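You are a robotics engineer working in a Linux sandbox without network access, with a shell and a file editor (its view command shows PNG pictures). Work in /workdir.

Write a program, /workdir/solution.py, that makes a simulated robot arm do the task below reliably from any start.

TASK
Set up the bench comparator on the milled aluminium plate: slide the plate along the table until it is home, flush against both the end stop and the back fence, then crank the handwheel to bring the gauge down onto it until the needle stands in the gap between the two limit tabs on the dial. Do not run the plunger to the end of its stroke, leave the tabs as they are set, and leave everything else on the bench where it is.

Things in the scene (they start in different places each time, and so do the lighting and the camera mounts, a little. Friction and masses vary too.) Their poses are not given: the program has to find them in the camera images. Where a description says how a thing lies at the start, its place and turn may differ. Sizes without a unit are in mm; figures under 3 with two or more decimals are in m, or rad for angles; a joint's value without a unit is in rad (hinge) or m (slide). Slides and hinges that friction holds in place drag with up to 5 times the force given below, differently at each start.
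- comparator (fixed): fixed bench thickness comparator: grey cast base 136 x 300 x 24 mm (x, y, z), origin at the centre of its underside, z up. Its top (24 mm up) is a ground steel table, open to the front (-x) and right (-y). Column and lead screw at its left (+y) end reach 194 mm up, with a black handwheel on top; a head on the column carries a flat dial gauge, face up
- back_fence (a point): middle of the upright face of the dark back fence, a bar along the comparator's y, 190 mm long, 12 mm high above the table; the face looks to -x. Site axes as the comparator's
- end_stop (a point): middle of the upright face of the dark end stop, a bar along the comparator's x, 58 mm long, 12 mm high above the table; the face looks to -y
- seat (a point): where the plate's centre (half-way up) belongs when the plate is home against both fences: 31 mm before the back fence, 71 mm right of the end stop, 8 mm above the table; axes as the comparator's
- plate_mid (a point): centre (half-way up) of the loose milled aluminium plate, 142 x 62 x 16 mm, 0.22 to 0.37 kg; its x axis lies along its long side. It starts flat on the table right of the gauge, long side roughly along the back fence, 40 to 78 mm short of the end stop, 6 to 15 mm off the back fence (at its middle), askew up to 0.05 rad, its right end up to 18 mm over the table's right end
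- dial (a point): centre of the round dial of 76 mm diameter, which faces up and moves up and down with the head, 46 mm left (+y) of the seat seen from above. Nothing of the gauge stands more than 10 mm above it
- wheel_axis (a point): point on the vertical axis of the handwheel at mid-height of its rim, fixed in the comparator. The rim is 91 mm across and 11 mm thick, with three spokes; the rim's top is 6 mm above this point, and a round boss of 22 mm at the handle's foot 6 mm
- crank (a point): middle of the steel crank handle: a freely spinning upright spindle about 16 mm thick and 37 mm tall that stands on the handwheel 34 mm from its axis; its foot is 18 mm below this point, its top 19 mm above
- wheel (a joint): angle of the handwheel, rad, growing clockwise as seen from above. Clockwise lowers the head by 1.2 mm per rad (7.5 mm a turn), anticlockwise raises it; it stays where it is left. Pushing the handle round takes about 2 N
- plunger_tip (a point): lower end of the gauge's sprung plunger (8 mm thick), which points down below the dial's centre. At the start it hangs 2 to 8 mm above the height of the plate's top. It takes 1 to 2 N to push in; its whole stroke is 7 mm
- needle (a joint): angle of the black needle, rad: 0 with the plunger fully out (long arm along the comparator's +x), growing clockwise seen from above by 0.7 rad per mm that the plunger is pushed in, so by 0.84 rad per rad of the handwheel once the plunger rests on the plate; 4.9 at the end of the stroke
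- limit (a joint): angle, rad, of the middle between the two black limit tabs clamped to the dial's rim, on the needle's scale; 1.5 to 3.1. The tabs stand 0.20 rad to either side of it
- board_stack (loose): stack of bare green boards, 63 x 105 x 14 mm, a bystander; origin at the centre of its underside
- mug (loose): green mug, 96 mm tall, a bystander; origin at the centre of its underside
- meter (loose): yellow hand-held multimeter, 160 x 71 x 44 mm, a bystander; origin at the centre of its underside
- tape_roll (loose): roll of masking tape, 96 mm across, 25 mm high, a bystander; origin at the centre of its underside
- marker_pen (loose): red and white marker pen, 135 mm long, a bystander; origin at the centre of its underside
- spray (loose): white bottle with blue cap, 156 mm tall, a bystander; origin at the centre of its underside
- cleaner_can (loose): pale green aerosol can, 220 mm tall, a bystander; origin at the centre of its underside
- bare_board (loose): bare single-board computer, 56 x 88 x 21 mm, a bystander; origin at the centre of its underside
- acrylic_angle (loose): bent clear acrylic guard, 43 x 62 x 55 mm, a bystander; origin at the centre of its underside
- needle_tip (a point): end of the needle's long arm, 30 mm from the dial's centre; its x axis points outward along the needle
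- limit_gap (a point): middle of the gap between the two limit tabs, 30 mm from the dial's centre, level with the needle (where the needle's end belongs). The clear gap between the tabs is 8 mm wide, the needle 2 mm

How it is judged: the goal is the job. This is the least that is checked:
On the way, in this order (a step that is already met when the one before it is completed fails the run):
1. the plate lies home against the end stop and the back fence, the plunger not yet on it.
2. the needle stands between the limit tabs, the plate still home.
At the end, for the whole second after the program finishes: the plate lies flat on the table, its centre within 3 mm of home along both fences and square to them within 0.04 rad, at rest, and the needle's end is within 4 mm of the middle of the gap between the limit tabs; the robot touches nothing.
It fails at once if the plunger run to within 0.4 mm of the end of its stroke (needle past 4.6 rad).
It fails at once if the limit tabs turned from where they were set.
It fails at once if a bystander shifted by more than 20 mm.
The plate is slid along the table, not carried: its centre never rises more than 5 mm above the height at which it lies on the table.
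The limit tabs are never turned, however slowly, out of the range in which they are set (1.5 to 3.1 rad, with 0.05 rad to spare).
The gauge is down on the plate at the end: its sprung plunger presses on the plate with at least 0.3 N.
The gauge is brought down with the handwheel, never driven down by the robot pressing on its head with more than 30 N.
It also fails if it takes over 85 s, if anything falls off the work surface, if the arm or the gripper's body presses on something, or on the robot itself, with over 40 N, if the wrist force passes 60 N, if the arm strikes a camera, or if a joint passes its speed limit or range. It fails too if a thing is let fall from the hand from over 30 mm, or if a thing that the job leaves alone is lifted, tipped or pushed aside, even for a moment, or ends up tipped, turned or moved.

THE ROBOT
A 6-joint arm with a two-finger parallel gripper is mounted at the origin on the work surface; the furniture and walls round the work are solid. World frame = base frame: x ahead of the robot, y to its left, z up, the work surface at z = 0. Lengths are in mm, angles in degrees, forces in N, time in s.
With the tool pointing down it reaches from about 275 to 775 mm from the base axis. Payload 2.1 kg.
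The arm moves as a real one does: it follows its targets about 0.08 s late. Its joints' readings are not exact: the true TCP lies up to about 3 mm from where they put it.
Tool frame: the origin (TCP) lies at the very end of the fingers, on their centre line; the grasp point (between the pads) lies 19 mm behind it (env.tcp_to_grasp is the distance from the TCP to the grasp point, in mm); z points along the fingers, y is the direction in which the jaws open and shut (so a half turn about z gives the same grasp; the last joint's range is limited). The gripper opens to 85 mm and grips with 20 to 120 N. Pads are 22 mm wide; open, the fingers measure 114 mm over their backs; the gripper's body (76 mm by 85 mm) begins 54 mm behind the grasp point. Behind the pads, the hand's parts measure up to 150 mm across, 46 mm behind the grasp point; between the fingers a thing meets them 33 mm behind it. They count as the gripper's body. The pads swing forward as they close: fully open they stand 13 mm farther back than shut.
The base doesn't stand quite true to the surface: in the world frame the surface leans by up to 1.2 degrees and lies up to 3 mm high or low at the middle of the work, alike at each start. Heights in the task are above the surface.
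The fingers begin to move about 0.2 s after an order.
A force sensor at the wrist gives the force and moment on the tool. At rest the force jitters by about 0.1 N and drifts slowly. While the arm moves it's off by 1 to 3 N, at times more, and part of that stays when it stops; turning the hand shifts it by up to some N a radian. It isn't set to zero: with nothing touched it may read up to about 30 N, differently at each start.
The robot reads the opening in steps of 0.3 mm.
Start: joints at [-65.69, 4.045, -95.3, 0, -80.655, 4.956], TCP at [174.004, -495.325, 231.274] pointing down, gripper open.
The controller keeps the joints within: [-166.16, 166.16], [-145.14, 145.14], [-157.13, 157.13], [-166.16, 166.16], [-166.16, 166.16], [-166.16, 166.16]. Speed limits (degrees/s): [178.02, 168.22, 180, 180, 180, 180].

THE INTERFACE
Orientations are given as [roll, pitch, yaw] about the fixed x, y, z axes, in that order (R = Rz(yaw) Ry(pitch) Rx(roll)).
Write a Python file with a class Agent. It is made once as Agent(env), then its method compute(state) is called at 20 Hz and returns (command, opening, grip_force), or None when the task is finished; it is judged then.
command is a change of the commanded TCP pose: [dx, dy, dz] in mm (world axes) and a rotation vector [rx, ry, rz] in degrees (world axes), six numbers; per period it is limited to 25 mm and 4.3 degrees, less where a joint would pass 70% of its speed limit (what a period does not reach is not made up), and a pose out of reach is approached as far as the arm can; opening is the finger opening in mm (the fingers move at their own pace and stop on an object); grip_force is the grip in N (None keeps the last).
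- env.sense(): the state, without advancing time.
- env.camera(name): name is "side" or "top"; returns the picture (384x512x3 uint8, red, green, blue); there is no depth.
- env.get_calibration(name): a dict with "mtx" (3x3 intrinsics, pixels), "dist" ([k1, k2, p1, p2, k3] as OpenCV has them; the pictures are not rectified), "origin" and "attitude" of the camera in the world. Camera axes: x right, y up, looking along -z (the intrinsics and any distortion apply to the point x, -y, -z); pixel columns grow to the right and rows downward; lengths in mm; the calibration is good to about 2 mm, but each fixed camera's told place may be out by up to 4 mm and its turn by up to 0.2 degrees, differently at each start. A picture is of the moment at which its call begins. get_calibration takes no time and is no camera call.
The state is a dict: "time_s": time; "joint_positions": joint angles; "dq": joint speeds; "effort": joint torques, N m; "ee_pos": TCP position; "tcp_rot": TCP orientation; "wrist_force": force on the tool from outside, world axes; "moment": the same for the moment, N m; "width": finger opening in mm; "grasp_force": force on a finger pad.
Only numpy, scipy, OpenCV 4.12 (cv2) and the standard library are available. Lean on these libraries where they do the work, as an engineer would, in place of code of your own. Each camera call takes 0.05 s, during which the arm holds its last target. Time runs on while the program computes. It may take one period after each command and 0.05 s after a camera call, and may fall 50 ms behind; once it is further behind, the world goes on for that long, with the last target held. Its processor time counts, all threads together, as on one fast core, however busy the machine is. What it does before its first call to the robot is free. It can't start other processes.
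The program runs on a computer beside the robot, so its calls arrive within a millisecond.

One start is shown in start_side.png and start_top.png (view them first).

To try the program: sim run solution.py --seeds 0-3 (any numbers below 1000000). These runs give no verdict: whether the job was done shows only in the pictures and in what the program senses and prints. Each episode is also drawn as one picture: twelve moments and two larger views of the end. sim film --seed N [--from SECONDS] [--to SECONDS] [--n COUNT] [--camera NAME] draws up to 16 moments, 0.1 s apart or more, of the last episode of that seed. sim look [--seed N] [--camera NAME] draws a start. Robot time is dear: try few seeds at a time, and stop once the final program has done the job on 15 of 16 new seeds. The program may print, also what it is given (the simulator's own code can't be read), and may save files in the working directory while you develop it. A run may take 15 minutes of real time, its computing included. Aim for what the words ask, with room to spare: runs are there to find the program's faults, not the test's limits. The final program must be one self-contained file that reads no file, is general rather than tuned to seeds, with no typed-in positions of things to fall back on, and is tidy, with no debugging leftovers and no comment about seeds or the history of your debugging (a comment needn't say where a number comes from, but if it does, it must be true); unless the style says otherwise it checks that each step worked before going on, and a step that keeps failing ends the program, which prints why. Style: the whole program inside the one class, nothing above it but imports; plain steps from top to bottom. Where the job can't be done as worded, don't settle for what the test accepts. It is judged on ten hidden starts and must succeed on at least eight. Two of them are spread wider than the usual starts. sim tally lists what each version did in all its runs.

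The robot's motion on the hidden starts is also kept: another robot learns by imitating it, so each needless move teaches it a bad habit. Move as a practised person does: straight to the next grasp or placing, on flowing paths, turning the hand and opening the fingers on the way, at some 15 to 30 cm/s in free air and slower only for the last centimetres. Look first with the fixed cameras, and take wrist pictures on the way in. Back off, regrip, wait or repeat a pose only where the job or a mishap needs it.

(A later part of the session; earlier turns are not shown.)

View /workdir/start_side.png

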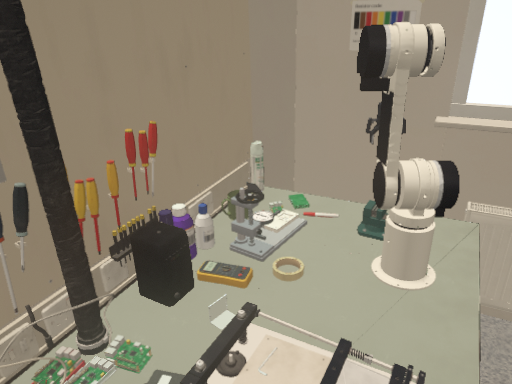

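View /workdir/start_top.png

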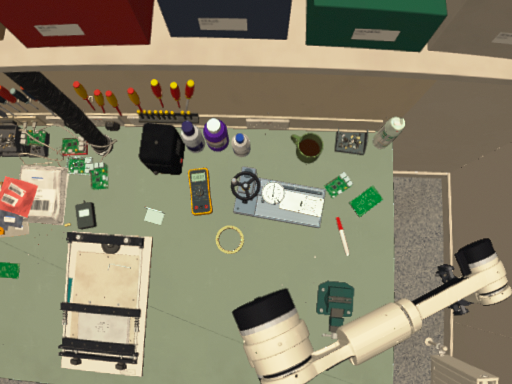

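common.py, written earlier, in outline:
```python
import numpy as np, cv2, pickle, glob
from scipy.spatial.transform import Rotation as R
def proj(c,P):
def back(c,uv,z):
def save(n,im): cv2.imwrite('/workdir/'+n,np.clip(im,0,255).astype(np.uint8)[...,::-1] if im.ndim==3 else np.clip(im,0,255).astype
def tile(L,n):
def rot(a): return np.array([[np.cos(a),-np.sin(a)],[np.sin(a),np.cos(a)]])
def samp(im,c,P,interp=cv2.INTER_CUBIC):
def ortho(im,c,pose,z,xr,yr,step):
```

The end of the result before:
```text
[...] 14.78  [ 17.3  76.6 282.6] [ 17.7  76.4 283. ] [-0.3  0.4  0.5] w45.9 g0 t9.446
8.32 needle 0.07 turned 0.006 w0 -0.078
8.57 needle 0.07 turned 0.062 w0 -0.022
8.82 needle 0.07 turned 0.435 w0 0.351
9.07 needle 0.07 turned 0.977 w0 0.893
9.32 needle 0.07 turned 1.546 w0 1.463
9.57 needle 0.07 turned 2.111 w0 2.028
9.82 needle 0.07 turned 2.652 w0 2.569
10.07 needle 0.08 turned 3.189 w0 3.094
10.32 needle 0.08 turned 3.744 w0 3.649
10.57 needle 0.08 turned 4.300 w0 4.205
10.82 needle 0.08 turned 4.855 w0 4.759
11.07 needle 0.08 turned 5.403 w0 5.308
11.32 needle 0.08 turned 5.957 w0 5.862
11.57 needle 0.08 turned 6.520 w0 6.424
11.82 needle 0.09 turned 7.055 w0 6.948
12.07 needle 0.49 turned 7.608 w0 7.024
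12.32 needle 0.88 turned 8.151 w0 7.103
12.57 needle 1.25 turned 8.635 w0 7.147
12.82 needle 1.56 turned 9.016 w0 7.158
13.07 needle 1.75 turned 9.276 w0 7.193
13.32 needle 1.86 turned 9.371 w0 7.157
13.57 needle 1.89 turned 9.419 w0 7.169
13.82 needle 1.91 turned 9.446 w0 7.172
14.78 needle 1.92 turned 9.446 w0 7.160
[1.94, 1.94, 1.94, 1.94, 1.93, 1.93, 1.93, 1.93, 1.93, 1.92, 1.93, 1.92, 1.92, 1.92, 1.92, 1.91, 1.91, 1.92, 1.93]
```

View /workdir/pics/film_18_2.png

```bash
cd /workdir; cat > vis.py <<'E'
from common import *
import sys
f=sorted(glob.glob('runs/*.pkl'))[int(sys.argv[1])];r=pickle.load(open(f,'rb'))
p=np.r_[r['origin'],r['yaw']]
I=r['I'];idx=np.unique(np.linspace(0,len(I)-1,12).round().astype(int))
save('z1.png',tile([ortho(I[i][2],r['cam'],p,90,(-70,80),(-120,170),.45) for i in idx],3))
E
python3 vis.py -1
```

View /workdir/z1.png

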